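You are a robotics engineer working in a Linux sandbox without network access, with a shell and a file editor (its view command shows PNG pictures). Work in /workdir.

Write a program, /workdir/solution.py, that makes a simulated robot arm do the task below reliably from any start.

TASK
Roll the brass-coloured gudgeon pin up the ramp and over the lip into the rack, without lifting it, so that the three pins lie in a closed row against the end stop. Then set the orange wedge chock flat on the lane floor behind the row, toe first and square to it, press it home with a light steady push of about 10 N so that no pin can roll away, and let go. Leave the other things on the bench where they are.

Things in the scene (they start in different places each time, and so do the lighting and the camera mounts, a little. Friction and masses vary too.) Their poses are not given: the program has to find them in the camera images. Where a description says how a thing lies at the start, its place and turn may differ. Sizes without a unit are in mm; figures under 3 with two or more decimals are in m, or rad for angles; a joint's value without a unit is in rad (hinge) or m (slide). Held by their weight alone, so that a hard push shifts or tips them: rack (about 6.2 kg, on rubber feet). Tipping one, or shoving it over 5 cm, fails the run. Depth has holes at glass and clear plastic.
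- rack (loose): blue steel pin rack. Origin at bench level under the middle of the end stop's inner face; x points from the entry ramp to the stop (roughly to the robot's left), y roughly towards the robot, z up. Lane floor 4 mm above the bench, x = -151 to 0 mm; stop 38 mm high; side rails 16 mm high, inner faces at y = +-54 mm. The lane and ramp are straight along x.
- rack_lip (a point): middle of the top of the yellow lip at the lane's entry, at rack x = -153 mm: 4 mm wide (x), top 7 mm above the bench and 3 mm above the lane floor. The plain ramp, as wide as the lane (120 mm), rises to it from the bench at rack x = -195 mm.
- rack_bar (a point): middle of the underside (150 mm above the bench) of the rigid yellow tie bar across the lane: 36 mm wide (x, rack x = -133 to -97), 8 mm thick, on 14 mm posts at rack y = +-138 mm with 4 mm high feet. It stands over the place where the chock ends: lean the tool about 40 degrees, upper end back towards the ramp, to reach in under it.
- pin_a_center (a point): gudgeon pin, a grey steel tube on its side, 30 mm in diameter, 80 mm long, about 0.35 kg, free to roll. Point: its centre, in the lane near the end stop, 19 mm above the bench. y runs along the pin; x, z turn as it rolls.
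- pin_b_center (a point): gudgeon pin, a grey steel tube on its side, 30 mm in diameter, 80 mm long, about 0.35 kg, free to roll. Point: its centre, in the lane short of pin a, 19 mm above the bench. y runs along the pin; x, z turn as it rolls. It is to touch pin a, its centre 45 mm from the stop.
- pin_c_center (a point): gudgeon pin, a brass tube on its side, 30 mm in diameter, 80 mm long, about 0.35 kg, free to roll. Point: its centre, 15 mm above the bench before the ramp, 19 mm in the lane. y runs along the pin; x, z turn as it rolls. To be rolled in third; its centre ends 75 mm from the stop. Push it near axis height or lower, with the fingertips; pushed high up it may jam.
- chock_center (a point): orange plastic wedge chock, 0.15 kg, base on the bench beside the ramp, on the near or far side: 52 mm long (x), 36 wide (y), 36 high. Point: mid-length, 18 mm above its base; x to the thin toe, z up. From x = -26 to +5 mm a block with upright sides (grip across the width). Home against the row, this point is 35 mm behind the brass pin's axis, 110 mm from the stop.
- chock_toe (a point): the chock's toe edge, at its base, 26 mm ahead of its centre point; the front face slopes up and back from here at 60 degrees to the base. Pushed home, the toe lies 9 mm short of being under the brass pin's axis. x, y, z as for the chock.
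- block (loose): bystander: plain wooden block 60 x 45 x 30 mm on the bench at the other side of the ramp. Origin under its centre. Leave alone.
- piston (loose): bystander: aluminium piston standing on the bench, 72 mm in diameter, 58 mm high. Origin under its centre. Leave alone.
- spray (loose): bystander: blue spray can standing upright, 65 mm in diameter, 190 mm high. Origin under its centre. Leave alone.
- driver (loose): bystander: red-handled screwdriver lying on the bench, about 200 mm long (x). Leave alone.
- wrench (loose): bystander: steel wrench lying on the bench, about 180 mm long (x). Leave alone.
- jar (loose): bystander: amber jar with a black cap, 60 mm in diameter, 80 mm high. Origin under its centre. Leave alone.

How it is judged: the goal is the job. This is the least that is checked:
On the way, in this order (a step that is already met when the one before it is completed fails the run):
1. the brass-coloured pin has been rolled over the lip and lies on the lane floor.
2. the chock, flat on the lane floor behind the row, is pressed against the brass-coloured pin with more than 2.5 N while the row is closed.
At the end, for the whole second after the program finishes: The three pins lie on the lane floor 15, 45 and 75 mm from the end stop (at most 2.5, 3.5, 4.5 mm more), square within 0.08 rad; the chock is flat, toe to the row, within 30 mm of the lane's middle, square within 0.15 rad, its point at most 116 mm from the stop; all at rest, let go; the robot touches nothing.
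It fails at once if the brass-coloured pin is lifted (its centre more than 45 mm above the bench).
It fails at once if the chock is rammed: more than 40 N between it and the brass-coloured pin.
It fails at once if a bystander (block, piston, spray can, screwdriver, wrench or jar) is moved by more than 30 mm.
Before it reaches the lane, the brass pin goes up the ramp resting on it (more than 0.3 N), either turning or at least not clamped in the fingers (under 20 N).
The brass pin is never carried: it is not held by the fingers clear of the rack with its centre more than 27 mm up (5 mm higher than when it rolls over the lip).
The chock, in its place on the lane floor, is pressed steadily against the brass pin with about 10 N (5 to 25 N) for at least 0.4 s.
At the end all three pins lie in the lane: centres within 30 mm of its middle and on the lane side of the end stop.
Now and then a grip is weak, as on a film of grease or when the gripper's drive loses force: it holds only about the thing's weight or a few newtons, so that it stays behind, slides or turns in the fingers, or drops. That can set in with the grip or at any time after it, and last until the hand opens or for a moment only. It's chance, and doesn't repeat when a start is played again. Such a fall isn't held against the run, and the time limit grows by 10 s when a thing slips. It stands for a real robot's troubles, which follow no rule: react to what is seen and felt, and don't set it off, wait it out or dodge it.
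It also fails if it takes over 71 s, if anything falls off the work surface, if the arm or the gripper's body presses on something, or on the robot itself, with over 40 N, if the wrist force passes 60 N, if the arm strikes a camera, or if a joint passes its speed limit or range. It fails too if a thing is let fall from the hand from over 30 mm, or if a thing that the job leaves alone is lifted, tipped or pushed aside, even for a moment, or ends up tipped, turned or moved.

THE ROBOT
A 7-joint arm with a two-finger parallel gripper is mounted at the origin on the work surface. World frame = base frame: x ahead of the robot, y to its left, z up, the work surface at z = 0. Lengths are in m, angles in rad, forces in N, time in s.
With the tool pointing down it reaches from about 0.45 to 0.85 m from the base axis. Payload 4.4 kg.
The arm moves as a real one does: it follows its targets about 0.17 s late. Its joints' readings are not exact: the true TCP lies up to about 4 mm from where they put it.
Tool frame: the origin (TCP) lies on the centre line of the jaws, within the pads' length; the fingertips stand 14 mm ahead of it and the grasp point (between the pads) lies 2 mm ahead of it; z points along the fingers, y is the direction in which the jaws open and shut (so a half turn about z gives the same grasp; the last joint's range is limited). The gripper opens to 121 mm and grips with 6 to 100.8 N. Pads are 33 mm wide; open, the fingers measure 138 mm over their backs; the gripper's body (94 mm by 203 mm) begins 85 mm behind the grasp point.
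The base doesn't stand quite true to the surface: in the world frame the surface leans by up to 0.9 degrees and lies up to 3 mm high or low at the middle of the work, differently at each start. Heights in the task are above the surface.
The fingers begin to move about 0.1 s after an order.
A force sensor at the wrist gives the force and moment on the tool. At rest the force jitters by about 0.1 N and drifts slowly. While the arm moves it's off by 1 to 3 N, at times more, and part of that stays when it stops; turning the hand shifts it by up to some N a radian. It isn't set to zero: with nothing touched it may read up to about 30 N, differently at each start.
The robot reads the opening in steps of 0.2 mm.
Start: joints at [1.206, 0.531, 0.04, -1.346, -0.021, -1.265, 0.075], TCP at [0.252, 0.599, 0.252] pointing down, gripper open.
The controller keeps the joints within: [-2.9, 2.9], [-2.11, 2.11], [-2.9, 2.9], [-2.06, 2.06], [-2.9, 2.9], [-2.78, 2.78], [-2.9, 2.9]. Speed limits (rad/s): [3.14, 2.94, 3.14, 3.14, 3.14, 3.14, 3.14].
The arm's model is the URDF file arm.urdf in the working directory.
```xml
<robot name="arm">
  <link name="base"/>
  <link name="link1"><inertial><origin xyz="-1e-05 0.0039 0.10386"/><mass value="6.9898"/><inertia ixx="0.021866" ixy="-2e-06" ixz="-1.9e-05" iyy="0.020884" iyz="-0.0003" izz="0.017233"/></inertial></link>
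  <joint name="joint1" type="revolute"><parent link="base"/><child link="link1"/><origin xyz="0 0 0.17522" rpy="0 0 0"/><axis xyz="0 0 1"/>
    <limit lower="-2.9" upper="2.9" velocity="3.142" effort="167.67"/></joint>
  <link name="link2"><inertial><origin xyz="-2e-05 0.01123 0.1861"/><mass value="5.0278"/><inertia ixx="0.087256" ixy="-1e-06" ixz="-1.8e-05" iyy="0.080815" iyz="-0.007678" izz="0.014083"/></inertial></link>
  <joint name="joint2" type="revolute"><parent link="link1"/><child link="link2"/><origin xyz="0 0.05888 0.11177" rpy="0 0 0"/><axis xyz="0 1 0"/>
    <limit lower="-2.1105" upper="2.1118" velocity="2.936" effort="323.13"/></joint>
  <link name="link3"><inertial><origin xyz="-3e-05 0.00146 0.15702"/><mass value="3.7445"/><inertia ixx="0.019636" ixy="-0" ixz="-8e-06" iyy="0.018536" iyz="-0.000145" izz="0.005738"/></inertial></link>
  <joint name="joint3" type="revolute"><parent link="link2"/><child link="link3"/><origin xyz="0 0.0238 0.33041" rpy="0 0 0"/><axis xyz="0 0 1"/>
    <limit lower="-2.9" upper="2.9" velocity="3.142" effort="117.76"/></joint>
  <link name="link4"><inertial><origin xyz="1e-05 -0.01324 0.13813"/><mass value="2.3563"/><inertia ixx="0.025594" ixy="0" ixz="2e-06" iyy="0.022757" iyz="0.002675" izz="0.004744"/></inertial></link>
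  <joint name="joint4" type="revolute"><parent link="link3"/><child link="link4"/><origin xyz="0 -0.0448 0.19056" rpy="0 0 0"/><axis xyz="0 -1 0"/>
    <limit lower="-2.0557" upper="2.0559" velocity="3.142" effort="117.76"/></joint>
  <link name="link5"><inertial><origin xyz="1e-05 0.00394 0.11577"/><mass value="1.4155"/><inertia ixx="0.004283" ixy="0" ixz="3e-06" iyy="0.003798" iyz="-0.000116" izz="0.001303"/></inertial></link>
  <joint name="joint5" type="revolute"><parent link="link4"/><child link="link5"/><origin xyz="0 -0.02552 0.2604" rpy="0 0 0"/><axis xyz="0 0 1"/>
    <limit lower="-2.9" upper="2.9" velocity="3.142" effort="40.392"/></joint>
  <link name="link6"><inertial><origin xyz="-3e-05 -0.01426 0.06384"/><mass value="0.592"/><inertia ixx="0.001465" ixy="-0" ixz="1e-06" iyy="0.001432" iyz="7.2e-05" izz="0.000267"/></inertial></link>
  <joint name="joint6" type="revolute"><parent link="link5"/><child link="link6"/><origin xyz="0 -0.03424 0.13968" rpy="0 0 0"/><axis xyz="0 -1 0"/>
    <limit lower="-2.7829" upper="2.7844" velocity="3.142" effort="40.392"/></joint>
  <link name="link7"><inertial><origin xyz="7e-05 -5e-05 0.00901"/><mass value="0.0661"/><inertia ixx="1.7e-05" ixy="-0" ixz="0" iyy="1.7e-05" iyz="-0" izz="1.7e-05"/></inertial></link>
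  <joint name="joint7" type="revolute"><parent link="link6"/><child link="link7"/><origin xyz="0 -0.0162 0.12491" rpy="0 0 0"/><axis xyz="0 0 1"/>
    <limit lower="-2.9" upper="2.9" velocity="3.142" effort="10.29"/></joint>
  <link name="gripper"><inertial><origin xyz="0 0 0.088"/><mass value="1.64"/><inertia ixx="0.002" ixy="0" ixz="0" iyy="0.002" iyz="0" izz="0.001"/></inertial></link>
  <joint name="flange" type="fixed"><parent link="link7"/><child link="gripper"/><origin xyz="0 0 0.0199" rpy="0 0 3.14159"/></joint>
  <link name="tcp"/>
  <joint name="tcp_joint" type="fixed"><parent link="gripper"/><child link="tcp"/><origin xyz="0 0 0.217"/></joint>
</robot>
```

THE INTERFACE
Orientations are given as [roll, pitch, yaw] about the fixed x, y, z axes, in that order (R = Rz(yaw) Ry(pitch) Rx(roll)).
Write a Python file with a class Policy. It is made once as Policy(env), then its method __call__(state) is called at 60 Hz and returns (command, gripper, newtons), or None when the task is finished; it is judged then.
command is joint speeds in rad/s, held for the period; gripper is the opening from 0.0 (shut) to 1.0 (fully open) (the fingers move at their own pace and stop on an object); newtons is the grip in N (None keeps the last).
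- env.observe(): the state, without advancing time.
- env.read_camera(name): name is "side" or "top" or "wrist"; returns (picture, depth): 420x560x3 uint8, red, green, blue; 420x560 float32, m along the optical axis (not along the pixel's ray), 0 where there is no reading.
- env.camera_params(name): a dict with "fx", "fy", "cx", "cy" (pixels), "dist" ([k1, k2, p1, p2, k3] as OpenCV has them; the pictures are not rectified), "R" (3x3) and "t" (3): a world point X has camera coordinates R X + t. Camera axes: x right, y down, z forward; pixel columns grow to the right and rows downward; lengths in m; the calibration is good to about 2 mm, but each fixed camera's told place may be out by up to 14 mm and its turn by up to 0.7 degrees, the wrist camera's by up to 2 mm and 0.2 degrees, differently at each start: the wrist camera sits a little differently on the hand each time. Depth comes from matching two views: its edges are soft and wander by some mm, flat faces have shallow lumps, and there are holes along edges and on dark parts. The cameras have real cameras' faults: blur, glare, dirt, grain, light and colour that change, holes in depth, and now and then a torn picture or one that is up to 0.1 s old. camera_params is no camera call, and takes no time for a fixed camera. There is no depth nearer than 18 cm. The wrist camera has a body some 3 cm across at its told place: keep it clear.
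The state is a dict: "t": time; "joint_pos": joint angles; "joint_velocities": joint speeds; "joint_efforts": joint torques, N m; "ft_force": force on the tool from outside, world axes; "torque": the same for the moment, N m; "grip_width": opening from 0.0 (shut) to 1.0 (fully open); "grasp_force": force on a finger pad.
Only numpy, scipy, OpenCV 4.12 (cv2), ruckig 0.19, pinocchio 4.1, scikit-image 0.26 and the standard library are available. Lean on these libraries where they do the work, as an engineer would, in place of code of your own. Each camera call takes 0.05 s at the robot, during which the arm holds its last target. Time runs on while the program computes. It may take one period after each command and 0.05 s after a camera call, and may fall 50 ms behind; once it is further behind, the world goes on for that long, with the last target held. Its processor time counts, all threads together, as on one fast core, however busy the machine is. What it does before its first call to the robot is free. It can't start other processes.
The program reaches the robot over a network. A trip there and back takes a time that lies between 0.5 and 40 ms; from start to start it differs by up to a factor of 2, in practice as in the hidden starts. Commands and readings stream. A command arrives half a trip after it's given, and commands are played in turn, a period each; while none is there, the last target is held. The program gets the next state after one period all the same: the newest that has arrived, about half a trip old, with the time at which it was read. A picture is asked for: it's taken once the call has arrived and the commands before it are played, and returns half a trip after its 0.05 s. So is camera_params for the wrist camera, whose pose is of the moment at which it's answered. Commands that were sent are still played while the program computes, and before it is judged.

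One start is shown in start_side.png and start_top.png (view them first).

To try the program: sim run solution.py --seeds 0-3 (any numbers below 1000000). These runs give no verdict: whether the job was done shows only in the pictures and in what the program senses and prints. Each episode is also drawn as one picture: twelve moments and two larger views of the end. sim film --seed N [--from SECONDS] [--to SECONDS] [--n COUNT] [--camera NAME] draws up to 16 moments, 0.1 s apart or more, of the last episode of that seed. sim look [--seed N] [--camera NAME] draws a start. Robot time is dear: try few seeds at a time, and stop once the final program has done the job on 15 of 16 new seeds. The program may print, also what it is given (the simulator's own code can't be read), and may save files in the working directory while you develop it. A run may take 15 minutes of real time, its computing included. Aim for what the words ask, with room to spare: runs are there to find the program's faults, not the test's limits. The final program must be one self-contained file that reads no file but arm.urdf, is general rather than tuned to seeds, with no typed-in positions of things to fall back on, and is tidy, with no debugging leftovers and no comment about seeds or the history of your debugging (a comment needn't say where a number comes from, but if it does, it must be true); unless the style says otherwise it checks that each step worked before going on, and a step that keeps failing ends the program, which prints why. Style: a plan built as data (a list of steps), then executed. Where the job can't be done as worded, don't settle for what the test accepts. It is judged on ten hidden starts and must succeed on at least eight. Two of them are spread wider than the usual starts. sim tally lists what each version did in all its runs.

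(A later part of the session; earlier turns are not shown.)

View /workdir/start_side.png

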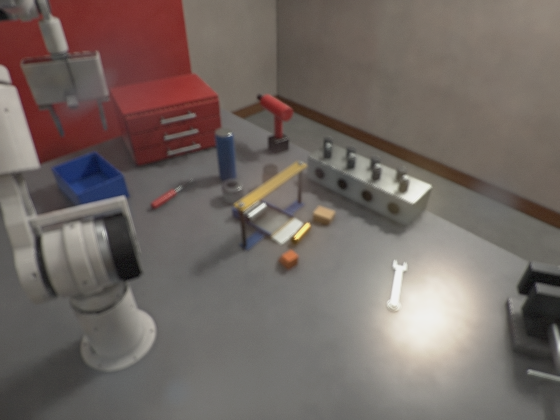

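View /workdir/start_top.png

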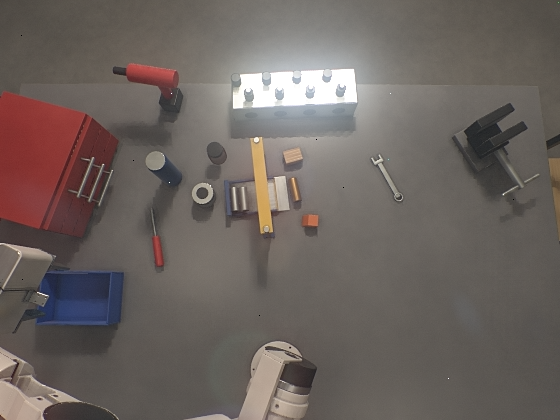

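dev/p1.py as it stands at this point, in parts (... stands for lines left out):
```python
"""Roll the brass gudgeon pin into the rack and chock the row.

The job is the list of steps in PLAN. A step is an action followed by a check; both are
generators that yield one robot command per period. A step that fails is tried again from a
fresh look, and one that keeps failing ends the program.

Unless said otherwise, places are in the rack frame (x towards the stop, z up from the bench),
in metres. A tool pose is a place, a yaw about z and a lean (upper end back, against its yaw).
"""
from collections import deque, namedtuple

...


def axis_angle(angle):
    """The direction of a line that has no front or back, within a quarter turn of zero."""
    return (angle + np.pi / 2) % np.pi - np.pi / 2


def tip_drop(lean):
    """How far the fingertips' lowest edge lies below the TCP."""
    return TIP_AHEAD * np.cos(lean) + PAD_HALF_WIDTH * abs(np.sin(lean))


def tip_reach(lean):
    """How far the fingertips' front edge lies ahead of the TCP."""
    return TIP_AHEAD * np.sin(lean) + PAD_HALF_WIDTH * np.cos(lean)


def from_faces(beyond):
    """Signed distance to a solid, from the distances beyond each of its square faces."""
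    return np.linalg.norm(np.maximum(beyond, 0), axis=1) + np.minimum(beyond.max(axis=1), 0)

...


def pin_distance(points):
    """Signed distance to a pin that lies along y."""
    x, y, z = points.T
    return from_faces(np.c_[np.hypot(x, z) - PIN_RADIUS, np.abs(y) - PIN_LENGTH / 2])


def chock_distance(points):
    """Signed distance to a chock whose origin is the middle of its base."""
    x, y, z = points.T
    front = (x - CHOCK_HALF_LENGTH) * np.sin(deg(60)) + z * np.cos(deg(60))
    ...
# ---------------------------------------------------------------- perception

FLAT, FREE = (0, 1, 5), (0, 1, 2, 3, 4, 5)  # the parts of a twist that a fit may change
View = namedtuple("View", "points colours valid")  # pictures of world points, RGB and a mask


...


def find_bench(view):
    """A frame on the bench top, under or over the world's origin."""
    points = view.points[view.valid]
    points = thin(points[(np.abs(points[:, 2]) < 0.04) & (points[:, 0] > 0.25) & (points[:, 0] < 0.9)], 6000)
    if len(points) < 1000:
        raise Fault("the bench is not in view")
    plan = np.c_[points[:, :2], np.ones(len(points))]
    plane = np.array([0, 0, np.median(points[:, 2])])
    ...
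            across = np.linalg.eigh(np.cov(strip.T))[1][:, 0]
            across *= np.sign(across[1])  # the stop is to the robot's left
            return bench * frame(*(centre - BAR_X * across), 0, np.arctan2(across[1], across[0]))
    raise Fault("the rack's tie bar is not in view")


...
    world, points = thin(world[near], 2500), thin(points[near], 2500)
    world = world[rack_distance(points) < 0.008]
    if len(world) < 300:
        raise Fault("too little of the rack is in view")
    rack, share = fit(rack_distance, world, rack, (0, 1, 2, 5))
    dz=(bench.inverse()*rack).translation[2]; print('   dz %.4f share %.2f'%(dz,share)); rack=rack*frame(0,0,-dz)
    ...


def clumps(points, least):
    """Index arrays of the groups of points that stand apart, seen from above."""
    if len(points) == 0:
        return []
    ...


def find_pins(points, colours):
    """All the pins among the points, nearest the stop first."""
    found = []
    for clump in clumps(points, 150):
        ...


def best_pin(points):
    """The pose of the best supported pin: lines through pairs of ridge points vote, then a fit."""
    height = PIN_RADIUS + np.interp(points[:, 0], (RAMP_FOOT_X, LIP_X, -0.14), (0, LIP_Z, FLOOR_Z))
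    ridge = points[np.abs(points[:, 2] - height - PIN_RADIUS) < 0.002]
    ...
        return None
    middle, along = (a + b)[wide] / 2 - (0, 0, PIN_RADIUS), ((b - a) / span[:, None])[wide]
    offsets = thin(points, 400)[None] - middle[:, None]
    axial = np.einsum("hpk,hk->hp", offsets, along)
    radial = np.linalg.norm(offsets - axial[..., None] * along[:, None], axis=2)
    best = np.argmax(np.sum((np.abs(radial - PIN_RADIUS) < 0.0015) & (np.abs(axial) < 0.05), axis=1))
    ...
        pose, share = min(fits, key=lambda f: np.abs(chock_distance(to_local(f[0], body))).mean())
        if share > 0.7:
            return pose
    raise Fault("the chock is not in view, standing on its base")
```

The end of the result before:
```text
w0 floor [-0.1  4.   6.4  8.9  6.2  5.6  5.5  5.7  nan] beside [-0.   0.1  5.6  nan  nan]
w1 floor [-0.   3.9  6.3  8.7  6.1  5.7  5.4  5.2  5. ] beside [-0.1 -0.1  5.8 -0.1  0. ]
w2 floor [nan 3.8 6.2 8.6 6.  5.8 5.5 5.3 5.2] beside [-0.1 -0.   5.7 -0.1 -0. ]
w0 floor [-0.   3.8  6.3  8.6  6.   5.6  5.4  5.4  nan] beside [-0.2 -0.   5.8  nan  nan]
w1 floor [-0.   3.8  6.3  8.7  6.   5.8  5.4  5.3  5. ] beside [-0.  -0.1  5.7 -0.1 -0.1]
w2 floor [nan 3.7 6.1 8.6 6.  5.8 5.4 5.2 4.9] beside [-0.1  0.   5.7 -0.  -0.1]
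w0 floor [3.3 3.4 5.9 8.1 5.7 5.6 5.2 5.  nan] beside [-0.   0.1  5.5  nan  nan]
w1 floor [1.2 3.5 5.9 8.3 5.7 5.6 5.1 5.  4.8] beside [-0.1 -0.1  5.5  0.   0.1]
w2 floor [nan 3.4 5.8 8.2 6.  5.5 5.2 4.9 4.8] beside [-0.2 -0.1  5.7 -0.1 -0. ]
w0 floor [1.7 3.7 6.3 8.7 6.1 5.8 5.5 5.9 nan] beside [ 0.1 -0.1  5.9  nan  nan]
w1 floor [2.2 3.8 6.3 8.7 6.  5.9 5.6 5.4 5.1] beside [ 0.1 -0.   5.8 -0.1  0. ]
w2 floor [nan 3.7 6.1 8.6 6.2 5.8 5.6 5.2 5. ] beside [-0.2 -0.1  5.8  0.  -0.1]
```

```bash
cd /workdir; cat > solution.py <<'E'
"""Roll the brass gudgeon pin into the rack and chock the row.

The job is the list of steps in PLAN. Each step has an action, a generator that yields one robot
command per period, and a check of the scene as the wrist camera last saw it. An action is
repeated until its check passes; a step that keeps failing ends the program.

Unless said otherwise, places are in metres in the site frame: the rack's x and y, with z up from
the bench. A tool pose is a place, a yaw about z and a lean (upper end back, against its yaw).
"""
from collections import deque, namedtuple

import cv2
import numpy as np
import pinocchio as pin
from ruckig import InputParameter, Ruckig, Trajectory
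from scipy import ndimage
from scipy.optimize import least_squares

DT = 1 / 60
deg = np.radians
X, Y, Z = np.eye(3)

# The rack and the things that go into it.
FLOOR_Z, LIP_Z, RAIL_Z, BAR_TOP_Z = 0.004, 0.007, 0.016, 0.158
RAMP_FOOT_X, LIP_X, LANE_START_X, BAR_X = -0.195, -0.153, -0.151, -0.115
LANE_HALF_WIDTH, POST_Y = 0.054, 0.138
PIN_RADIUS, PIN_LENGTH = 0.015, 0.080
ROW_X = (-0.015, -0.045, -0.075)
CHOCK_WIDTH, CHOCK_HEIGHT, CHOCK_HALF_LENGTH = 0.036, 0.036, 0.026
CHOCK_HOME_X = -0.110

# The hand, in the tool frame.
MAX_OPENING, FINGER_THICKNESS, PAD_HALF_WIDTH, TIP_AHEAD = 0.121, 0.0085, 0.0165, 0.014
HAND_BOXES = (  # centre and half size of the body, the wrist and the camera
    ((0, 0, -0.140), (0.047, 0.1015, 0.057)),
    ((0, 0, -0.300), (0.050, 0.050, 0.103)),
    ((0.068, 0.017, -0.196), (0.018, 0.018, 0.018)))
WRIST_ROWS = 262  # the gripper's body fills the wrist picture below this row

# How the job is done.
ROLL_LEAN = deg(15)  # the pads' edges meet the pin just under its axis
BAR_LEAN = deg(42)  # reaches in under the tie bar
PUSH_OPENING = 0.045  # two fingertips apart keep a pin square
PIN_GRIP_Z = 0.0265  # the TCP's height over the surface that a gripped pin lies on
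CHOCK_GRIP = (-0.012, 0.0, 0.027)  # the TCP, from the middle of the chock's base
PRESS_FORCE, SEAT_FORCE, PRESS_TIME = 11.0, 3.0, 0.8  # a little of the push is lost to friction
BUMP_FORCE = 25.0
FAST, CAREFUL, CREEP = 0.45, 0.10, 0.010
TRIES = 3


class Fault(Exception):
    """Something did not go as planned."""


# ---------------------------------------------------------------- geometry

def frame(x, y, z=0.0, yaw=0.0):
    return pin.SE3(pin.rpy.rpyToMatrix(0.0, 0.0, yaw), np.array([x, y, z], float))


def tool_pose(x, y, z, lean, yaw=0.0):
    return pin.SE3(pin.rpy.rpyToMatrix(np.pi, -lean, yaw), np.array([x, y, z], float))


def shifted(pose, offset):
    return pin.SE3(pose.rotation, pose.translation + offset)


def between(start, goal, share):
    """The pose part of the way along a straight line and a steady turn."""
    turn = pin.log3(goal.rotation @ start.rotation.T)
    return pin.SE3(pin.exp3(share * turn) @ start.rotation,
                   start.translation + share * (goal.translation - start.translation))


def path_length(start, goal):
    """The length of a move, a radian of turn counting as a quarter of a metre."""
    return max(np.linalg.norm(goal.translation - start.translation),
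               0.25 * np.linalg.norm(pin.log3(goal.rotation @ start.rotation.T)))


def yaw_of(pose):
    return np.arctan2(pose.rotation[1, 0], pose.rotation[0, 0])


def tilt_of(pose):
    return np.arccos(np.clip(pose.rotation[2, 2], -1, 1))


def to_local(pose, points):
    return (points - pose.translation) @ pose.rotation


def axis_angle(angle):
    """The direction of a line that has no front or back, within a quarter turn of zero."""
    return (angle + np.pi / 2) % np.pi - np.pi / 2


def tip_drop(lean):
    """How far the fingertips' lowest edge lies below the TCP."""
    return TIP_AHEAD * np.cos(lean) + PAD_HALF_WIDTH * abs(np.sin(lean))


def tip_reach(lean):
    """How far the fingertips' front edge lies ahead of the TCP."""
    return TIP_AHEAD * np.sin(lean) + PAD_HALF_WIDTH * np.cos(lean)


def from_faces(beyond):
    """Signed distance to a solid, from the distances beyond each of its square faces."""
    return np.linalg.norm(np.maximum(beyond, 0), axis=1) + np.minimum(beyond.max(axis=1), 0)


def box_distance(points, centre, half):
    return from_faces(np.abs(points - centre) - half)


def lane_profile(x):
    """The height of the ramp, the lip and the lane floor."""
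    return np.interp(x, (RAMP_FOOT_X, LIP_X - 0.002, LANE_START_X, LANE_START_X + 0.001),
                     (0, LIP_Z, LIP_Z, FLOOR_Z))


def rack_distance(points):
    x, y, z = points.T
    folded = np.c_[x, np.abs(y), z]
    lane = np.c_[z - lane_profile(x), x, RAMP_FOOT_X - x, folded[:, 1] - 0.060]
    post = np.c_[np.hypot(x - BAR_X, folded[:, 1] - POST_Y) - 0.007, z - BAR_TOP_Z]
    rail = box_distance(folded, (LANE_START_X / 2, 0.057, 0), (-LANE_START_X / 2, 0.003, RAIL_Z))
    stop = box_distance(folded, (0.006, 0, 0), (0.006, 0.060, 0.038))
    feet = box_distance(folded, (BAR_X, 0, 0), (0.018, 0.146, FLOOR_Z))
    bar = box_distance(folded, (BAR_X, 0, BAR_TOP_Z - 0.004), (0.018, 0.148, 0.004))
    return np.min([from_faces(lane), from_faces(post), rail, stop, feet, bar], axis=0)


def pin_distance(points):
    """Signed distance to a pin that lies along y."""
    x, y, z = points.T
    return from_faces(np.c_[np.hypot(x, z) - PIN_RADIUS, np.abs(y) - PIN_LENGTH / 2])


def chock_distance(points):
    """Signed distance to a chock whose origin is the middle of its base."""
    x, y, z = points.T
    front = (x - CHOCK_HALF_LENGTH) * np.sin(deg(60)) + z * np.cos(deg(60))
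    return np.max([front, -CHOCK_HALF_LENGTH - x, np.abs(y) - CHOCK_WIDTH / 2,
                   z - CHOCK_HEIGHT, -z], axis=0)


# ---------------------------------------------------------------- perception

View = namedtuple("View", "points colours valid")  # pictures: world points, RGB and a mask


class Rack(namedtuple("Rack", "site seat")):
    """The site frame in the world, and the rack in that frame: it does not sit quite level."""

    def ground(self, x):
        """The height of the surface on the lane's centre line."""
        rise = self.seat.translation[2] + self.seat.rotation[2, 0] * x
        return np.where(x < RAMP_FOOT_X, 0.0, lane_profile(x) + rise)


class Pin(namedtuple("Pin", "x y z skew brass")):
    """A pin's centre, its turn from lying square across the lane, and whether it is the brass one."""

    @property
    def pose(self):
        return frame(self.x, self.y, self.z, self.skew)

    @property
    def in_lane(self):
        return self.x > LANE_START_X and abs(self.y) < LANE_HALF_WIDTH


class Camera:
    def __init__(self, env, name):
        self.env, self.name = env, name
        self.params = env.camera_params(name)
        fx, fy, cx, cy = (self.params[key] for key in ("fx", "fy", "cx", "cy"))
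        pixels = np.mgrid[:560, :420].T.reshape(-1, 1, 2).astype(np.float32)
        rays = cv2.undistortPoints(pixels, np.array([[fx, 0, cx], [0, fy, cy], [0, 0, 1]]),
                                   np.asarray(self.params["dist"]))
        self.rays = np.dstack([rays.reshape(420, 560, 2), np.ones((420, 560))])

    def view(self):
        colours, depth = self.env.read_camera(self.name)
        params = self.env.camera_params(self.name)
        rows = slice(WRIST_ROWS if self.name == "wrist" else None)
        points = (self.rays[rows] * depth[rows, :, None] - params["t"]) @ np.asarray(params["R"])
        return View(points, colours[rows], depth[rows] > 0)


def thin(points, count):
    return points[::max(1, len(points) // count)]


def fit(distance, points, guess, freedoms):
    """Move a solid from the guess onto the points, changing the named parts of its pose.

    Returns the pose and the share of the points that lie on the solid.
    """
    parts = [("x", "y", "z", "roll", "pitch", "yaw").index(name) for name in freedoms.split()]

    def pose(values):
        twist = np.zeros(6)
        twist[parts] = values - 1
        return guess * pin.exp6(twist * (0.001, 0.001, 0.001, 0.02, 0.02, 0.02))

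    result = least_squares(lambda values: distance(to_local(pose(values), points)) / 0.002,
                           np.ones(len(parts)), loss="cauchy", ftol=1e-4, max_nfev=25)
    return pose(result.x), np.mean(np.abs(result.fun) < 1)


def find_bench(view):
    """A frame on the bench top, under or over the world's origin."""
    points = thin(view.points[view.valid], 12000)
    points = points[(np.abs(points[:, 2]) < 0.04) & (points[:, 0] > 0.25) & (points[:, 0] < 0.9)]
    if len(points) < 500:
        raise Fault("the bench is not in view")
    plan = np.c_[points[:, :2], np.ones(len(points))]
    plane = np.array([0, 0, np.median(points[:, 2])])
    for band in (0.02, 0.01, 0.005, 0.003, 0.002, 0.002):
        near = np.abs(plan @ plane - points[:, 2]) < band
        plane = np.linalg.lstsq(plan[near], points[near, 2], rcond=None)[0]
    return pin.SE3(pin.rpy.rpyToMatrix(plane[1], -plane[0], 0.0), plane[2] * Z)


def find_site(view):
    """The rough site frame, from the tie bar: a long level strip at a known height."""
    bench = find_bench(view)
    points = to_local(bench, view.points)
    labels, _ = ndimage.label(view.valid & (np.abs(points[..., 2] - BAR_TOP_Z) < 0.014))
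    for label in np.flatnonzero(np.bincount(labels.ravel())[1:] > 200) + 1:
        strip = points[labels == label][:, :2]
        centre, size, _ = cv2.minAreaRect(strip.astype(np.float32))
        if 0.27 < max(size) < 0.33 and 0.02 < min(size) < 0.06:
            across = np.linalg.eigh(np.cov(strip.T))[1][:, 0]
            across *= np.sign(across[1])  # the stop is to the robot's left
            return bench * frame(*(centre - BAR_X * across), 0, np.arctan2(across[1], across[0]))
    raise Fault("the rack's tie bar is not in view")


def find_rack(view, site, search):
    """Fit the rack's shape to a wrist view, up to `search` away from the given site frame."""
    bench = find_bench(view)

    def on_bench(pose):
        local = bench.inverse() * pose
        return bench * frame(*local.translation[:2], 0, yaw_of(local))

    site = on_bench(site)
    points = to_local(site, view.points[view.valid])
    x, y, z = points.T
    points = points[(z > 0.003) & (x > RAMP_FOOT_X) & (x < 0.04) & (np.abs(y) < 0.18)]
    upright = thin(points[points[:, 2] > 0.011], 400)
    if len(upright) < 200:
        raise Fault("too little of the rack is in view")
    steps = np.arange(-search, search + 1e-6, 0.004)
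    offsets = np.array([(dx, dy, 0.001) for dx in steps for dy in steps])
    misses = np.abs(rack_distance((upright[None] - offsets[:, None]).reshape(-1, 3)))
    offset = offsets[np.minimum(misses, 0.006).reshape(len(offsets), -1).sum(axis=1).argmin()]
    points = thin(points, 2500)
    points = points[rack_distance(points - offset) < 0.006]
    pose, share = fit(rack_distance, points, frame(*offset), "x y z pitch yaw")
    if share < 0.75 or tilt_of(pose) > 0.04:
        raise Fault("what is in view does not match the rack's shape")
    level = on_bench(site * pose)
    return Rack(level, level.inverse() * site * pose)


def loose_points(view, rack):
    """Points and colours of what lies in the rack or on the bench about the ramp."""
    points, colours = to_local(rack.site, view.points[view.valid]), view.colours[view.valid]
    x, y, z = points.T
    near = ((z > 0.004) & (z < 0.06) & (x > -0.48) & (x < 0)
            & (np.abs(y) < np.where(x < -0.14, 0.19, LANE_HALF_WIDTH)))
    points, colours = points[near], colours[near].astype(float)
    apart = rack_distance(to_local(rack.seat, points)) > 0.004
    return points[apart], colours[apart]


def tint(colours, channel):
    """How much more red there is than the given channel, from -1 to 1."""
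    return np.median((colours[:, 0] - colours[:, channel]) / (colours[:, 0] + colours[:, channel] + 1))


def clumps(points, least):
    """Index arrays of the groups of points that stand apart, seen from above."""
    raised = np.flatnonzero(points[:, 2] > 0.012)
    if len(raised) == 0:
        return []
    cells = tuple(((points[raised, :2] - points[:, :2].min(axis=0)) / 0.003).astype(int).T)
    grid = np.zeros(np.max(cells, axis=1) + 1, bool)
    grid[cells] = True
    labels = ndimage.label(grid, np.ones((3, 3)))[0][cells]
    return [raised[labels == label] for label in np.flatnonzero(np.bincount(labels) >= least)]


def best_pin(points, rack):
    """The pose of the best supported pin: lines through pairs of ridge points vote, then a fit."""
    ridge = points[np.abs(points[:, 2] - rack.ground(points[:, 0]) - 2 * PIN_RADIUS) < 0.002]
    if len(ridge) < 20:
        return None
    a, b = ridge[np.random.default_rng(0).integers(len(ridge), size=(2, 1000))]
    span = np.linalg.norm(a - b, axis=1)
    wide = np.flatnonzero((span > 0.045) & (span < PIN_LENGTH))[:150]
    if len(wide) == 0:
        return None
    middle, along = (a + b)[wide] / 2 - PIN_RADIUS * Z, (b - a)[wide] / span[wide, None]
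    offsets = thin(points, 400)[None] - middle[:, None]
    axial = np.einsum("hpk,hk->hp", offsets, along)
    radial = np.linalg.norm(offsets - axial[..., None] * along[:, None], axis=2)
    best = np.sum((np.abs(radial - PIN_RADIUS) < 0.0015) & (np.abs(axial) < 0.05), axis=1).argmax()
    pose = frame(*middle[best], np.arctan2(-along[best, 0], along[best, 1]))
    for _ in range(2):
        x, y, z = to_local(pose, points).T
        skin = (np.abs(np.hypot(x, z) - PIN_RADIUS) < 0.004) & (np.abs(y) < 0.055)
        if np.sum(skin & (z > 0.008)) < 30:
            return None
        ends = np.percentile(y[skin & (z > 0.008)], (1, 99))
        pose, share = fit(pin_distance, thin(points[skin], 400), pose * frame(0, ends.mean()), "x z yaw")
    lying = abs(pose.translation[2] - rack.ground(pose.translation[0]) - PIN_RADIUS) < 0.004
    return pose if lying and share > 0.75 and abs(ends[1] - ends[0] - PIN_LENGTH) < 0.012 else None


def find_pins(points, colours, rack):
    """All the pins among the points, nearest the stop first."""
    found = []
    for rest in clumps(points, 150):
        while len(rest) > 150 and (pose := best_pin(points[rest], rack)) is not None:
            on_it = pin_distance(to_local(pose, points[rest])) < 0.003
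            found.append((pose, tint(colours[rest[on_it]], 2)))
            rest = rest[~on_it]
    warmths = [warmth for _, warmth in found]
    brass_from = max(warmths + [min(warmths, default=0) + 0.08, 0.1])
    pins = [Pin(*pose.translation, axis_angle(yaw_of(pose)), warmth >= brass_from) for pose, warmth in found]
    return sorted(pins, key=lambda p: -p.x)


def find_chock(points, colours, pins, rack):
    """The pose of the chock standing on its base (the reddest clump of its shape), or None."""
    apart = np.ones(len(points), bool)
    for known in pins:
        apart &= pin_distance(to_local(known.pose, points)) > 0.004
    points, colours = points[apart], colours[apart]
    for clump in sorted(clumps(points, 200), key=lambda clump: -tint(colours[clump], 1))[:2]:
        body = thin(points[clump], 500)
        top = body[body[:, 2] > np.percentile(body[:, 2], 90) - 0.005]
        centre, size, angle = cv2.minAreaRect(top[:, :2].astype(np.float32))
        base_z = np.median(top[:, 2]) - CHOCK_HEIGHT
        if max(size) > 0.05 or not -0.003 < base_z < 0.014:
            continue
        on_rack = centre[0] > RAMP_FOOT_X - 0.035 and abs(centre[1]) < 0.08
        fits = [fit(chock_distance, body, frame(*centre, base_z, deg(angle + turn)) * frame(0.0105, 0),
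                    "x y z roll pitch yaw" if on_rack else "x y yaw") for turn in (0, 90, 180, 270)]
        pose, share = min(fits, key=lambda f: np.abs(chock_distance(to_local(f[0], body))).mean())
        if share > 0.65:
            return pose
    return None


# ---------------------------------------------------------------- the robot

class Robot:
    """Straight-line moves, the gripper and the force sensor, all in the site frame."""

    def __init__(self, state):
        self.model = pin.buildModelFromUrdf("arm.urdf")
        self.data = self.model.createData()
        self.tcp = self.model.getFrameId("tcp")
        self.target = np.array(state["joint_pos"], float)
        self.site = pin.SE3.Identity()
        self.opening, self.grip_force = MAX_OPENING, 20.0
        self.forces = deque(maxlen=3)
        self.sense(state)
        self.tare()

    def sense(self, state):
        self.state = state
        self.forces.append(np.array(state["ft_force"]))

    def tare(self):
        self.zero = np.mean(self.forces, axis=0)

    @property
    def force(self):
        return (np.mean(self.forces, axis=0) - self.zero) @ self.site.rotation

    @property
    def width(self):
        return self.state["grip_width"] * MAX_OPENING

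    @property
    def aim(self):
        """The tool pose that was last commanded."""
        return self.pose_at(self.target)

    @property
    def pose(self):
        """The tool pose that was last read."""
        return self.pose_at(np.asarray(self.state["joint_pos"]))

    def pose_at(self, joints):
        pin.framesForwardKinematics(self.model, self.data, joints)
        return self.site.inverse() * self.data.oMf[self.tcp]

    def step_towards(self, joints, goal):
        """A Newton step of the inverse kinematics; the spare freedom eases joints off their limits."""
        now, goal = self.site * self.pose_at(joints), self.site * goal
        error = np.r_[goal.translation - now.translation, pin.log3(goal.rotation @ now.rotation.T)]
        jacobian = pin.computeFrameJacobian(self.model, self.data, joints, self.tcp, pin.LOCAL_WORLD_ALIGNED)
        inverse = jacobian.T @ np.linalg.inv(jacobian @ jacobian.T + 1e-5 * np.eye(6))
        crowding = np.clip(np.abs(joints) - (self.model.upperPositionLimit - 0.45), 0, 0.45)
        ease = -np.sign(joints) * crowding * (10, 10, 10, 60, 10, 10, 10)
        ease[2] -= joints[2]
        ease -= inverse @ (jacobian @ ease)
        ease /= max(1, np.linalg.norm(ease))
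        return inverse @ error + 4 * path_length(now, goal) * ease

    def reaches(self, poses):
        """Whether the arm can go through the poses in straight lines, with room in its joints."""
        joints, start = self.target, self.aim
        for goal in poses:
            for share in np.r_[np.linspace(0, 1, int(path_length(start, goal) / 0.015) + 2)[1:], 1]:
                joints = joints + self.step_towards(joints, between(start, goal, share))
                if np.any(np.abs(joints) > self.model.upperPositionLimit - 0.04) or joints[3] > -0.35:
                    return False
            if path_length(self.pose_at(joints), goal) > 0.001:
                return False
            start = goal
        return True

    def command(self, speeds):
        self.target = self.target + speeds * DT
        return speeds, self.opening / MAX_OPENING, self.grip_force

    def track(self, goal):
        """The command that takes the tool to a nearby pose in one period."""
        speeds = self.step_towards(self.target, goal) / DT
        speeds /= max(1, np.max(np.abs(speeds) / (0.8 * self.model.velocityLimit)))
        if np.any(np.abs(self.target + speeds * DT) > self.model.upperPositionLimit - 0.01):
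            raise Fault("a joint is at the end of its range")
        return self.command(speeds)

    def wait(self, seconds):
        for _ in range(round(seconds / DT)):
            yield self.command(np.zeros(7))

    def settle(self):
        """Wait until the arm, which lags, has come to rest."""
        yield from self.wait(0.3)
        for _ in range(30):
            if np.max(np.abs(self.state["joint_velocities"])) < 0.02:
                return
            yield from self.wait(DT)

    def follow(self, path, length, speed, until=None):
        """Run along path(0..1). Returns True if `until` cut it short; a bump is a fault."""
        wish, timing = InputParameter(1), Trajectory(1)
        wish.target_position, wish.max_velocity = [max(length, 1e-5)], [speed]
        wish.max_acceleration, wish.max_jerk = [1.0], [8.0]
        Ruckig(1).calculate(wish, timing)
        start_force, clock = self.force, 0.0
        while clock < timing.duration:
            if until is not None and until():
                return True
            if np.linalg.norm(self.force - start_force) > BUMP_FORCE:
                yield from self.stop()
                raise Fault("the hand met something")
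            goal = path(timing.at_time(clock + DT)[0][0] / wish.target_position[0])
            yield self.track(goal)
            if path_length(self.aim, goal) < 0.002:
                clock += DT
        return False

    def move(self, goal, speed=FAST, until=None):
        start = self.aim
        return (yield from self.follow(lambda share: between(start, goal, share),
                                       path_length(start, goal), speed, until))

    def stop(self):
        """Take back the part of a move that the arm has not yet made."""
        back = np.asarray(self.state["joint_pos"]) - self.target
        periods = int(np.max(np.abs(back)) / DT) + 1
        for _ in range(periods):
            yield self.command(back / (periods * DT))

    def touch(self, direction, distance, force=2.5, speed=CREEP):
        """Creep along a direction until the tool meets something. Returns whether it did."""
        yield from self.settle()
        self.tare()
        met = yield from self.move(shifted(self.aim, distance * direction), speed,
                                   until=lambda: -self.force @ direction > force)
        if met:
            yield from self.move(shifted(self.aim, -0.17 * speed * direction))
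        return met

    def set_fingers(self, opening, force=None):
        """Move the fingers and wait until they have arrived or stopped on something."""
        self.opening, self.grip_force = opening, force or self.grip_force
        widths = deque(maxlen=8)
        yield from self.wait(0.15)
        for _ in range(120):
            widths.append(self.width)
            if abs(self.width - opening) < 0.001 or (len(widths) == 8 and np.ptp(widths) < 0.0005):
                return
            yield from self.wait(DT)


# ---------------------------------------------------------------- the job

class Job:
    """What is known of the scene, and the actions and checks that the plan is made of."""

    def __init__(self, robot, top_camera, wrist_camera):
        self.robot, self.top_camera, self.wrist_camera = robot, top_camera, wrist_camera
        self.rack = None
        self.obstacles = None  # points on everything tall enough to meet the hand's body
        self.loose, self.pins, self.chock = None, [], None
        self.height_error = 0.0  # where the fingertips felt the bench, over where it was seen
        self.held_width = None
        self.row_pushed = self.pressed = False

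    # ---- looking

    def survey(self):
        """Find the rack and the tall things from above, and bring the hand over."""
        view = self.top_camera.view()
        self.robot.site = find_site(view)
        points = to_local(self.robot.site, view.points[view.valid])
        near = np.all(np.abs(points - (-0.35, 0, 0.19)) < (0.35, 0.4, 0.145), axis=1)
        points = points[near]
        gantry = (np.abs(points[:, 0] - BAR_X) < 0.045) & (np.abs(points[:, 1]) < 0.2)
        posts = [(BAR_X - 0.007, side * POST_Y, z) for side in (-1, 1) for z in np.arange(0.04, 0.16, 0.01)]
        bar = [(BAR_X - 0.018, y, BAR_TOP_Z - 0.008) for y in np.arange(-0.15, 0.151, 0.01)]
        self.obstacles = np.r_[points[~gantry], posts, bar]
        self.robot.opening = PUSH_OPENING
        yield from self.robot.move(tool_pose(-0.25, 0, 0.25, deg(15)), 0.6)

    def look(self, behind=False):
        """See the rack and the things before it, or else the bench further behind the ramp."""
        robot = self.robot
        pose = tool_pose(-0.345, 0, 0.16, deg(10)) if behind else tool_pose(-0.333, 0, 0.125, deg(28))
        orbits = [frame(LIP_X, 0, 0, deg(turn)) * frame(-LIP_X, 0) for turn in (0, -12, 12, -24)]
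        robot.opening = MAX_OPENING if behind else PUSH_OPENING
        yield from robot.move(self.choose([orbit * pose] for orbit in orbits)[0])
        yield from robot.settle()
        for tries_left in reversed(range(TRIES)):
            try:
                return self.read_scene(behind)
            except Fault:
                if not tries_left:
                    raise
                yield from robot.wait(0.1)

    def read_scene(self, behind):
        view = self.wrist_camera.view()
        self.rack = find_rack(view, self.robot.site, 0.004 if self.rack else 0.032)
        self.robot.site = self.rack.site
        self.loose, colours = loose_points(view, self.rack)
        self.pins = find_pins(self.loose, colours, self.rack)
        if not behind:
            self.chock = find_chock(self.loose, colours, self.pins, self.rack)

    @property
    def brass(self):
        for seen in self.pins:
            if seen.brass:
                return seen
        raise Fault("the brass pin is not in view")

    @property
    def greys(self):
        return [seen for seen in self.pins if not seen.brass]

    def clearance(self, poses):
        return min(box_distance(to_local(pose, self.obstacles), *box).min()
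                   for pose in poses for box in HAND_BOXES)

    def choose(self, routes):
        """The first route (a list of tool poses) in reach and well clear, or else the clearest."""
        best, best_gap = None, 0.002
        for route in routes:
            gap = self.clearance(route)
            if gap > best_gap and self.robot.reaches(route):
                if gap > 0.012:
                    return route
                best, best_gap = route, gap
        if best is None:
            raise Fault("no pose for the hand is both within reach and clear")
        return best

    # ---- handling

    def felt(self, pose):
        """A pose from the camera, corrected by what the fingertips felt of the bench's height."""
        return shifted(pose, self.height_error * Z)

    def gate(self):
        """Over the ramp's foot, leaning: the way in under the bar and out again."""
        return tool_pose(-0.2, 0, 0.085, BAR_LEAN)

    def take(self, approach, grasp, width, force, play=0.02):
        """Come in with the jaws a little wider than the thing, and close them on it."""
        robot = self.robot
        robot.opening = width + play
        yield from robot.move(approach)
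        yield from robot.set_fingers(width + play)
        yield from robot.move(self.felt(grasp), CAREFUL)
        yield from robot.settle()
        yield from robot.set_fingers(0.0, force)
        if abs(robot.width - width) > 0.004:
            raise Fault(f"the jaws closed to {robot.width * 1000:.0f} mm, not {width * 1000:.0f}")
        self.held_width = width

    def lost(self):
        return self.robot.width < self.held_width - 0.005

    def carry(self, goal, speed):
        if (yield from self.robot.move(goal, speed, until=self.lost)):
            raise Fault("it slipped out of the fingers")

    def set_down(self, place, play=0.014):
        """Lower what is held until it rests on the surface, near the given tool pose, and let go."""
        yield from self.carry(shifted(self.felt(place), 0.004 * Z), CAREFUL)
        if not (yield from self.robot.touch(-Z, 0.009)):
            raise Fault("it did not come to rest on anything")
        yield from self.let_go(play)

    def let_go(self, play=0.014):
        width, self.held_width = self.held_width, None
        yield from self.robot.set_fingers(width + play)

    def withdraw(self):
        """Take the hand up and away: by the gate if it is in the lane."""
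        here = self.robot.aim
        if here.translation[0] > RAMP_FOOT_X and abs(here.translation[1]) < LANE_HALF_WIDTH:
            yield from self.robot.move(shifted(here, (-0.045, 0, 0.045)), 0.2)
        elif here.translation[2] < 0.07:
            yield from self.robot.move(shifted(here, 0.045 * Z), 0.2)

    def recover(self):
        """After a fault: put down anything held, free the fingers and back away."""
        robot = self.robot
        if self.held_width is not None and not self.lost():
            if robot.force[2] < 2:
                yield from robot.touch(-Z, robot.aim.translation[2] - 0.02, speed=2 * CREEP)
            yield from self.let_go(0.008)
        elif robot.opening == 0:
            self.held_width = None
            yield from robot.set_fingers(min(robot.width + 0.008, MAX_OPENING))
        yield from self.withdraw()

    # ---- the grey pins

    def greys_across(self):
        return sum(grey.in_lane and abs(grey.skew) < deg(25) for grey in self.greys) == 2

    def turn_grey_pin(self):
        """The tie bar leaves no room to turn the hand in the lane, so turn the pin on the bench."""
        astray = [grey for grey in self.greys if grey.in_lane and abs(grey.skew) >= deg(25)]
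        yield from self.look(behind=True)
        if astray:
            yield from self.fetch_pin_out(astray[-1])
            yield from self.look(behind=True)
        outside = [grey for grey in self.greys if not grey.in_lane]
        if not outside:
            raise Fault("the second grey pin is not in view")
        yield from self.lay_pin_in(outside[0])

    def free_places(self):
        """Poses on the bench behind the ramp, half turned to the lane, with room for pin and fingers."""
        places = [frame(x, y, 0, deg(turn)) for x in (-0.31, -0.325, -0.34) for y in (0, 0.025, -0.025)
                  for turn in (-50, 50)]
        loose = np.concatenate([self.loose[self.loose[:, 2] < 0.04], [(RAMP_FOOT_X, 0, 0)]])

        def crowding(place):
            return np.sum(box_distance(to_local(place, loose), (0, 0, 0), (0.068, 0.03, 0.1)) < 0) // 15

        return sorted(places, key=crowding)

    def fetch_pin_out(self, grey):
        """Take a pin that lies along the lane by its sides and lay it, half turned, on the bench."""
        robot = self.robot
        heading = axis_angle(grey.skew + np.pi / 2)
        floor = float(self.rack.ground(grey.x))
        back = max(0.0, grey.x + 0.108)  # the bar keeps the TCP this far behind the pin's middle
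        hold = tool_pose(-back, 0, PIN_GRIP_Z, BAR_LEAN + deg(3))
        lying = frame(grey.x, grey.y, floor, np.clip(heading, -deg(12), deg(12)))
        play = 0.012 + 0.05 * abs(heading - yaw_of(lying))
        room = LANE_HALF_WIDTH - 0.004 - FINGER_THICKNESS - PIN_RADIUS - play / 2
        grasp = lying * hold
        route = self.choose([self.gate(), shifted(place * hold, 0.05 * Z), place * hold]
                            for place in self.free_places())
        robot.opening = 2 * PIN_RADIUS + play
        yield from robot.move(self.gate())
        if abs(grasp.translation[1]) > room:  # no room beside the rail: roll it to the middle first
            over_rail = shifted(grasp, (RAIL_Z - FLOOR_Z - 0.002) * Z)
            yield from robot.move(shifted(over_rail, (-0.02, 0, 0.02)))
            yield from robot.move(self.felt(over_rail), CAREFUL)
            grasp = shifted(grasp, -grasp.translation[1] * Y)
            approach = self.felt(shifted(over_rail, -over_rail.translation[1] * Y))
            yield from robot.move(approach, 0.04)
        else:
            approach = shifted(grasp, (-0.025, 0, 0.025))
        yield from self.take(approach, grasp, 2 * PIN_RADIUS, 60, play)
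        yield from self.carry(frame(grey.x - 0.015, 0, floor + 0.018) * hold, CAREFUL)
        for pose in route[:2]:
            yield from self.carry(pose, 0.25)
        yield from self.set_down(route[2])
        yield from self.withdraw()

    def lay_pin_in(self, grey):
        """Take a pin from the bench by its ends and lay it square in the lane."""
        grasps = [tool_pose(grey.x, grey.y, grey.z - PIN_RADIUS + PIN_GRIP_Z, deg(lean), grey.skew)
                  for lean in (30, 15, 42, 0)]
        above, grasp = self.choose([shifted(grasp, 0.05 * Z), grasp] for grasp in grasps)
        yield from self.take(above, grasp, PIN_LENGTH, 50)
        yield from self.carry(above, 0.2)
        yield from self.carry(self.gate(), 0.25)
        centre = grasp.inverse().act(grey.pose.translation)
        place = tool_pose(-0.112, 0, float(self.rack.ground(-0.112)) + PIN_RADIUS, BAR_LEAN)
        place = shifted(place, -place.rotation @ centre)
        yield from self.carry(shifted(place, (-0.012, 0, 0.022)), 0.2)
        yield from self.set_down(place, play=0.005)
        yield from self.withdraw()

    # ---- the brass pin

    def brass_lined_up(self):
        """Whether the pin, rolling straight on, will pass between the rails."""
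        brass = self.brass
        drift = np.tan(brass.skew) * (LANE_START_X - brass.x)
        return brass.in_lane or (abs(brass.skew) < 0.1 and max(abs(brass.y), abs(brass.y + drift)) < 0.008)

    def line_up_brass(self):
        """Slide the pin on the bench, held lightly by its ends, square onto the lane's centre line."""
        brass = self.brass
        grasps = [tool_pose(brass.x, brass.y, tip_drop(lean) + 0.007, lean, brass.skew)
                  for lean in (ROLL_LEAN, deg(30))]
        above, grasp = self.choose([shifted(grasp, 0.04 * Z), grasp] for grasp in grasps)
        yield from self.take(above, grasp, PIN_LENGTH, 12, play=0.016)
        slide = frame(min(brass.x, RAMP_FOOT_X - 0.025), 0) * frame(brass.x, brass.y, 0, brass.skew).inverse()
        yield from self.carry(slide * self.robot.aim, 0.05)
        yield from self.robot.settle()
        yield from self.let_go()
        yield from self.withdraw()

    def brass_in_lane(self):
        return self.brass.in_lane

    def roll_brass_in(self):
        """Feel for the bench behind the pin, then push it low down, up the ramp and over the lip."""
        robot = self.robot
        if not self.brass_lined_up():
            yield from self.line_up_brass()
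            yield from self.look()
        brass = self.brass
        behind = PIN_RADIUS + tip_reach(ROLL_LEAN)
        first, last = min(brass.x, RAMP_FOOT_X - 0.01) - behind - 0.012, LIP_X + 0.008 - behind
        on_bench = tool_pose(first, brass.y, tip_drop(ROLL_LEAN), ROLL_LEAN)
        yield from robot.move(shifted(on_bench, (-0.005, 0, 0.045)))
        yield from robot.move(shifted(on_bench, 0.005 * Z), 0.15)
        if not (yield from robot.touch(-Z, 0.011)):
            raise Fault("the fingertips did not find the bench")
        self.height_error = robot.aim.translation[2] - on_bench.translation[2]

        def path(share):
            x = first + share * (last - first)
            rise = np.interp(x, (RAMP_FOOT_X - behind, last), (0.002, 0.002 + LIP_Z))
            return self.felt(shifted(on_bench, (x - first, 0, rise)))

        yield from robot.move(path(0), CAREFUL)
        yield from robot.follow(path, last - first, 0.04)
        yield from robot.settle()
        yield from robot.move(shifted(robot.aim, (-0.04, 0, 0.03)), 0.2)

    def row_closed(self):
        row = [seen for seen in self.pins if seen.in_lane]
        return (len(row) == 3 and row[2].brass
                and all(abs(seen.x - x) < 0.003 and abs(seen.skew) < 0.06 for seen, x in zip(row, ROW_X)))

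    def close_row(self):
        """Push the pins together against the stop with the fingertips."""
        robot, brass = self.robot, self.brass
        behind = PIN_RADIUS + tip_reach(BAR_LEAN)
        low = tip_drop(BAR_LEAN) + 0.002
        start = min(brass.x - behind - 0.006, -0.125)
        level = float(self.rack.ground(max(start, LIP_X) if start < -0.135 else start))
        yield from robot.move(self.gate())
        yield from robot.move(self.felt(tool_pose(start, 0, level + low, BAR_LEAN)), CAREFUL)
        yield from robot.touch(X, ROW_X[2] - behind + 0.007 - start, force=6, speed=2 * CREEP)
        yield from robot.settle()
        yield from self.withdraw()

    # ---- the chock

    def chock_route(self, leans):
        """Tool poses over the chock and at it, for the first of the leans that will do."""
        if self.chock is None:
            raise Fault("the chock is not in view, standing on its base")
        in_rack = self.chock.translation[0] > RAMP_FOOT_X and abs(self.chock.translation[1]) < 0.06
        away = np.array((-0.04, 0, 0.04) if in_rack else (0, 0, 0.045))
        grasps = (self.chock * tool_pose(*CHOCK_GRIP, lean) for lean in leans)
        return self.choose([shifted(grasp, away), grasp] for grasp in grasps)

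    def chock_handy(self):
        """Whether the chock can be taken with the lean that is needed under the bar."""
        try:
            route = self.chock_route((BAR_LEAN, deg(50)))
        except Fault:
            return False
        return self.clearance(route) > 0.012

    def bring_chock_near(self):
        """Take the chock with whatever lean will do and stand it before the ramp, toe first."""
        above, grasp = self.chock_route(deg((25, 10, 0, -10, -20, 58)))
        hold = self.chock.inverse() * grasp
        place = frame(RAMP_FOOT_X - 0.055, 0) * hold
        yield from self.take(above, grasp, CHOCK_WIDTH, 50)
        yield from self.carry(shifted(self.robot.aim, 0.010 * Z), CAREFUL)
        yield from self.carry(shifted(self.felt(place), 0.010 * Z), 0.15)
        yield from self.set_down(place)
        yield from self.withdraw()

    def seen_hold(self, hold):
        """The tool's pose on the held chock as the wrist camera sees it. A slip is a fault."""
        for _ in range(2):
            view = self.wrist_camera.view()
            expected = self.robot.site * self.robot.pose * hold.inverse()
            points = to_local(expected, view.points[view.valid])
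            x, y, z = points.T
            points = points[(np.abs(x) < 0.045) & (np.abs(y) < 0.012) & (z > 0.016) & (z < 0.06)]
            points = points[chock_distance(points) < 0.008]
            if len(points) < 200:
                continue
            slip, share = fit(chock_distance, thin(points, 500), pin.SE3.Identity(), "x z pitch")
            if share > 0.6 and tilt_of(slip) < 0.07 and np.linalg.norm(slip.translation) < 0.006:
                return slip.inverse() * hold
        raise Fault("the chock has slipped in the fingers")

    def press(self, limit_x):
        """Keep the chock seated and push it on until the force has been steady for long enough."""
        robot = self.robot
        goal, steady = robot.aim, 0.0
        for _ in range(round(7 / DT)):
            push, seat = -robot.force[0], robot.force[2]
            steady = steady + DT if abs(push - PRESS_FORCE) < 2.5 else 0.0
            if steady > PRESS_TIME:
                return
            if self.lost() or robot.pose.translation[0] > limit_x:
                raise Fault("the chock gives way in the fingers")
            speed = np.clip(0.0002 * (PRESS_FORCE - push), -CREEP, CREEP) if push > 3.5 else 0.006
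            goal = shifted(goal, DT * np.array((speed, 0, 0.0002 * (seat - SEAT_FORCE))))
            yield robot.track(goal)
        raise Fault("the push did not become steady")

    def chock_row(self):
        """Carry the chock in low over the lip, seat it on the lane floor, press it home and let go."""
        robot = self.robot
        self.pressed = False
        if not self.chock_handy():
            yield from self.bring_chock_near()
            yield from self.look()
        above, grasp = self.chock_route((BAR_LEAN, deg(50)))
        hold = self.chock.inverse() * grasp
        landing_x = CHOCK_HOME_X - 0.008  # its back clears the lip, its toe stops short of the pin
        over_lip = float(self.rack.ground(LIP_X)) + 0.004

        def chock_at(x, z):
            return self.felt(frame(x, 0, z) * pin.SE3(self.rack.seat.rotation, np.zeros(3)) * hold)

        yield from self.take(above, grasp, CHOCK_WIDTH, 50)
        x, y, z = self.chock.translation
        yield from self.carry(shifted(robot.aim, max(over_lip - z, 0.003) * Z), CAREFUL)
        outside = x < RAMP_FOOT_X or abs(y) > 0.03
        yield from self.carry(chock_at(RAMP_FOOT_X - 0.035 if outside else min(x, landing_x), over_lip), 0.2)
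        yield from robot.settle()
        hold = self.seen_hold(hold)
        yield from self.carry(chock_at(landing_x, over_lip), CAREFUL)
        yield from self.carry(chock_at(landing_x, over_lip - 0.003), CAREFUL)
        if not (yield from robot.touch(-Z, 0.010)):
            raise Fault("the chock did not meet the lane floor")
        yield from self.press(chock_at(CHOCK_HOME_X + 0.004, 0).translation[0])
        self.seen_hold(hold)
        self.pressed = True
        yield from self.let_go()
        yield from self.withdraw()

    def row_chocked(self):
        if not self.pressed or self.chock is None or not self.row_closed():
            return False
        x, y, z = self.chock.translation
        return (x > CHOCK_HOME_X - 0.004 and abs(y) < 0.02 and abs(z - self.rack.ground(x)) < 0.003
                and abs(yaw_of(self.chock)) < 0.1 and tilt_of(self.chock) < 0.08)

    def surveyed(self):
        return self.rack is not None


Step = namedtuple("Step", "name action check")

PLAN = [
    Step("find the rack", Job.survey, Job.surveyed),
    Step("have both grey pins across the lane", Job.turn_grey_pin, Job.greys_across),
    Step("line the brass pin up with the lane", Job.line_up_brass, Job.brass_lined_up),
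    Step("roll the brass pin over the lip", Job.roll_brass_in, Job.brass_in_lane),
    Step("close the row", Job.close_row, Job.row_closed),
    Step("have the chock where the leaning hand can take it", Job.bring_chock_near, Job.chock_handy),
    Step("set the chock behind the row and press it home", Job.chock_row, Job.row_chocked),
]


def carry_out(step, job):
    """Act, look and check until the step is done. Returns None, or else why it was given up."""
    trouble = None
    for tries_left in reversed(range(TRIES + 1)):
        try:
            if step.check(job):
                return None
            if not tries_left:
                break
            trouble = "its check did not pass"
            yield from step.action(job)
        except Fault as fault:
            trouble = str(fault)
            print(f"{job.robot.state['t']:.1f} s, {step.name}: {trouble}")
            if job.rack is None:
                continue
            yield from job.recover()
        yield from job.look()
    return trouble or "its check did not pass"


def execute(plan, job):
    for step in plan:
        try:
            trouble = yield from carry_out(step, job)
        except Fault as fault:
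            trouble = str(fault)
        if trouble:
            print(f"Gave up on '{step.name}': {trouble}")
            return
        print(f"{job.robot.state['t']:.1f} s, done: {step.name}")


class Policy:
    def __init__(self, env):
        cameras = Camera(env, "top"), Camera(env, "wrist")
        self.robot = Robot(env.observe())
        self.job = Job(self.robot, *cameras)
        self.commands = execute(PLAN, self.job)

    def __call__(self, state):
        self.robot.sense(state)
        return next(self.commands, None)
E
cat > dev/wrap.py <<'E'

# ---- dev logging
import pickle, os, traceback
np.set_printoptions(precision=4, suppress=True, linewidth=200)
_P = Policy
class Policy(_P):
    def __init__(s, env):
        s.log=[]; s.views=[]; s.ev=[]
        super().__init__(env)
        job=s.job; rb=s.robot
        for cam in (job.top_camera, job.wrist_camera):
            def mk(cam, orig):
                def view():
                    v=orig(); s.views.append((cam.name, rb.state['t'], View(v.points.astype(np.float32),v.colours,v.valid)._asdict(), rb.site.homogeneous, rb.pose.homogeneous)); return v
                return view
            cam.view=mk(cam,cam.view)
        rs=job.read_scene
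        def read_scene(*a):
            try: rs(*a)
            except Fault as e: print('   scene fault',e); raise
            print('   [%.1f] pins'%rb.state['t'],' '.join('%s(%.1f %.1f %.1f %.3f)'%('B' if p.brass else 'g',p.x*1e3,p.y*1e3,p.z*1e3,p.skew) for p in job.pins),'chock',None if job.chock is None else ((job.chock.translation*1e3).round(1),round(float(yaw_of(job.chock)),3),round(float(tilt_of(job.chock)),3)),'herr %.1f'%(job.height_error*1e3))
        job.read_scene=read_scene
        sh=job.seen_hold
        def seen_hold(h):
            r=sh(h); d=h*r.inverse(); print('   [%.1f] hold'%rb.state['t'],(d.translation*1e3).round(1),round(float(d.rotation[0,2]),3),'F',rb.force.round(1),'chock at',((rb.pose*r.inverse()).translation*1e3).round(1)); return r
        job.seen_hold=seen_hold
    def __call__(s, st):
        try: r=super().__call__(st)
        except Exception: traceback.print_exc(); print(traceback.format_exc()); r=None
        rb=s.robot; g=s.commands; names=[]
        while g is not None and hasattr(g,'gi_code'): names.append(g.gi_code.co_name); g=g.gi_yieldfrom
        s.log.append((st['t'],*rb.aim.translation,*rb.pose.translation,*rb.force,rb.width,st['grasp_force'],*st['joint_pos'])); s.ev.append('/'.join(names[2:]))
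        if r is None:
            name='data/r_%.0f_%.0f.pkl'%tuple(abs(s.views[1][3][:2,3])*1e3); print('   log',name)
            pickle.dump(dict(log=np.array(s.log),views=s.views,ev=s.ev),open(name,'wb'))
        return r
E
cat > dev/run.sh <<'E'
cd /workdir; cat solution.py dev/wrap.py $2 > dev/logged.py; sim run dev/logged.py --seeds $1
E
cat > dev/plot.py <<'E'
import sys,pickle,numpy as np,cv2
d=pickle.load(open(sys.argv[1],'rb')); L=d['log']; a,b=float(sys.argv[2]),float(sys.argv[3]); n=int(sys.argv[4]) if len(sys.argv)>4 else 6
for i in range(0,len(L),n):
    r=L[i]
    if a<=r[0]<=b: print('%.2f aim %.1f %.1f %.1f  at %.1f %.1f %.1f  F %.1f %.1f %.1f  w %.1f g %.0f'%(r[0],*r[1:7]*1e3,*r[7:10],r[10]*1e3,r[11]),d['ev'][i])
E
bash dev/run.sh 13-13
```

```text
seed 13: ran (26.36 s, 0.59 s of it while the program computed)
  peaks (forces smoothed over 0.04 s; joint_speed as a share of its limit): {'wrist_N': 17.47, 'joint_speed': 0.77}
  printed:
       [3.3] pins g(-14.6 8.9 19.5 0.003) g(-44.8 10.2 20.0 0.010) B(-233.3 -1.3 15.1 -0.014) chock (array([-254.9, -106.9,    0.2]), 0.012, 0.0) herr 0.0
    3.3 s, done: find the rack
    3.3 s, done: have both grey pins across the lane
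    3.3 s, done: line the brass pin up with the lane
       [10.9] pins g(-14.7 8.8 19.2 0.015) g(-44.0 10.8 19.9 0.007) B(-74.8 -0.4 20.3 0.001) chock (array([-255. , -106.6,    0.2]), -0.004, 0.0) herr 0.9
    10.9 s, done: roll the brass pin over the lip
    10.9 s, done: close the row
    10.9 s, done: have the chock where the leaning hand can take it
       [15.1] hold [-1.   0.  -1.7] -0.007 F [-0.9  0.3 -2.7] chock at [-231.2   -0.5   12.5]
       [22.6] hold [4.3 0.  0.4] -0.022 F [-9.2  0.9  3.5] chock at [-105.6   -0.2    6.3]
       [24.9] pins g(-14.7 8.8 19.3 0.005) g(-43.7 10.2 20.0 0.002) B(-74.3 -0.6 20.4 -0.003) chock (array([-110.1,    0.6,    6.1]), -0.021, 0.005) herr 0.9
    24.9 s, done: set the chock behind the row and press it home
       log data/r_527_175.pkl
seed 13 drawn, picture: /workdir/pics/film_53_13.png
1 run
```

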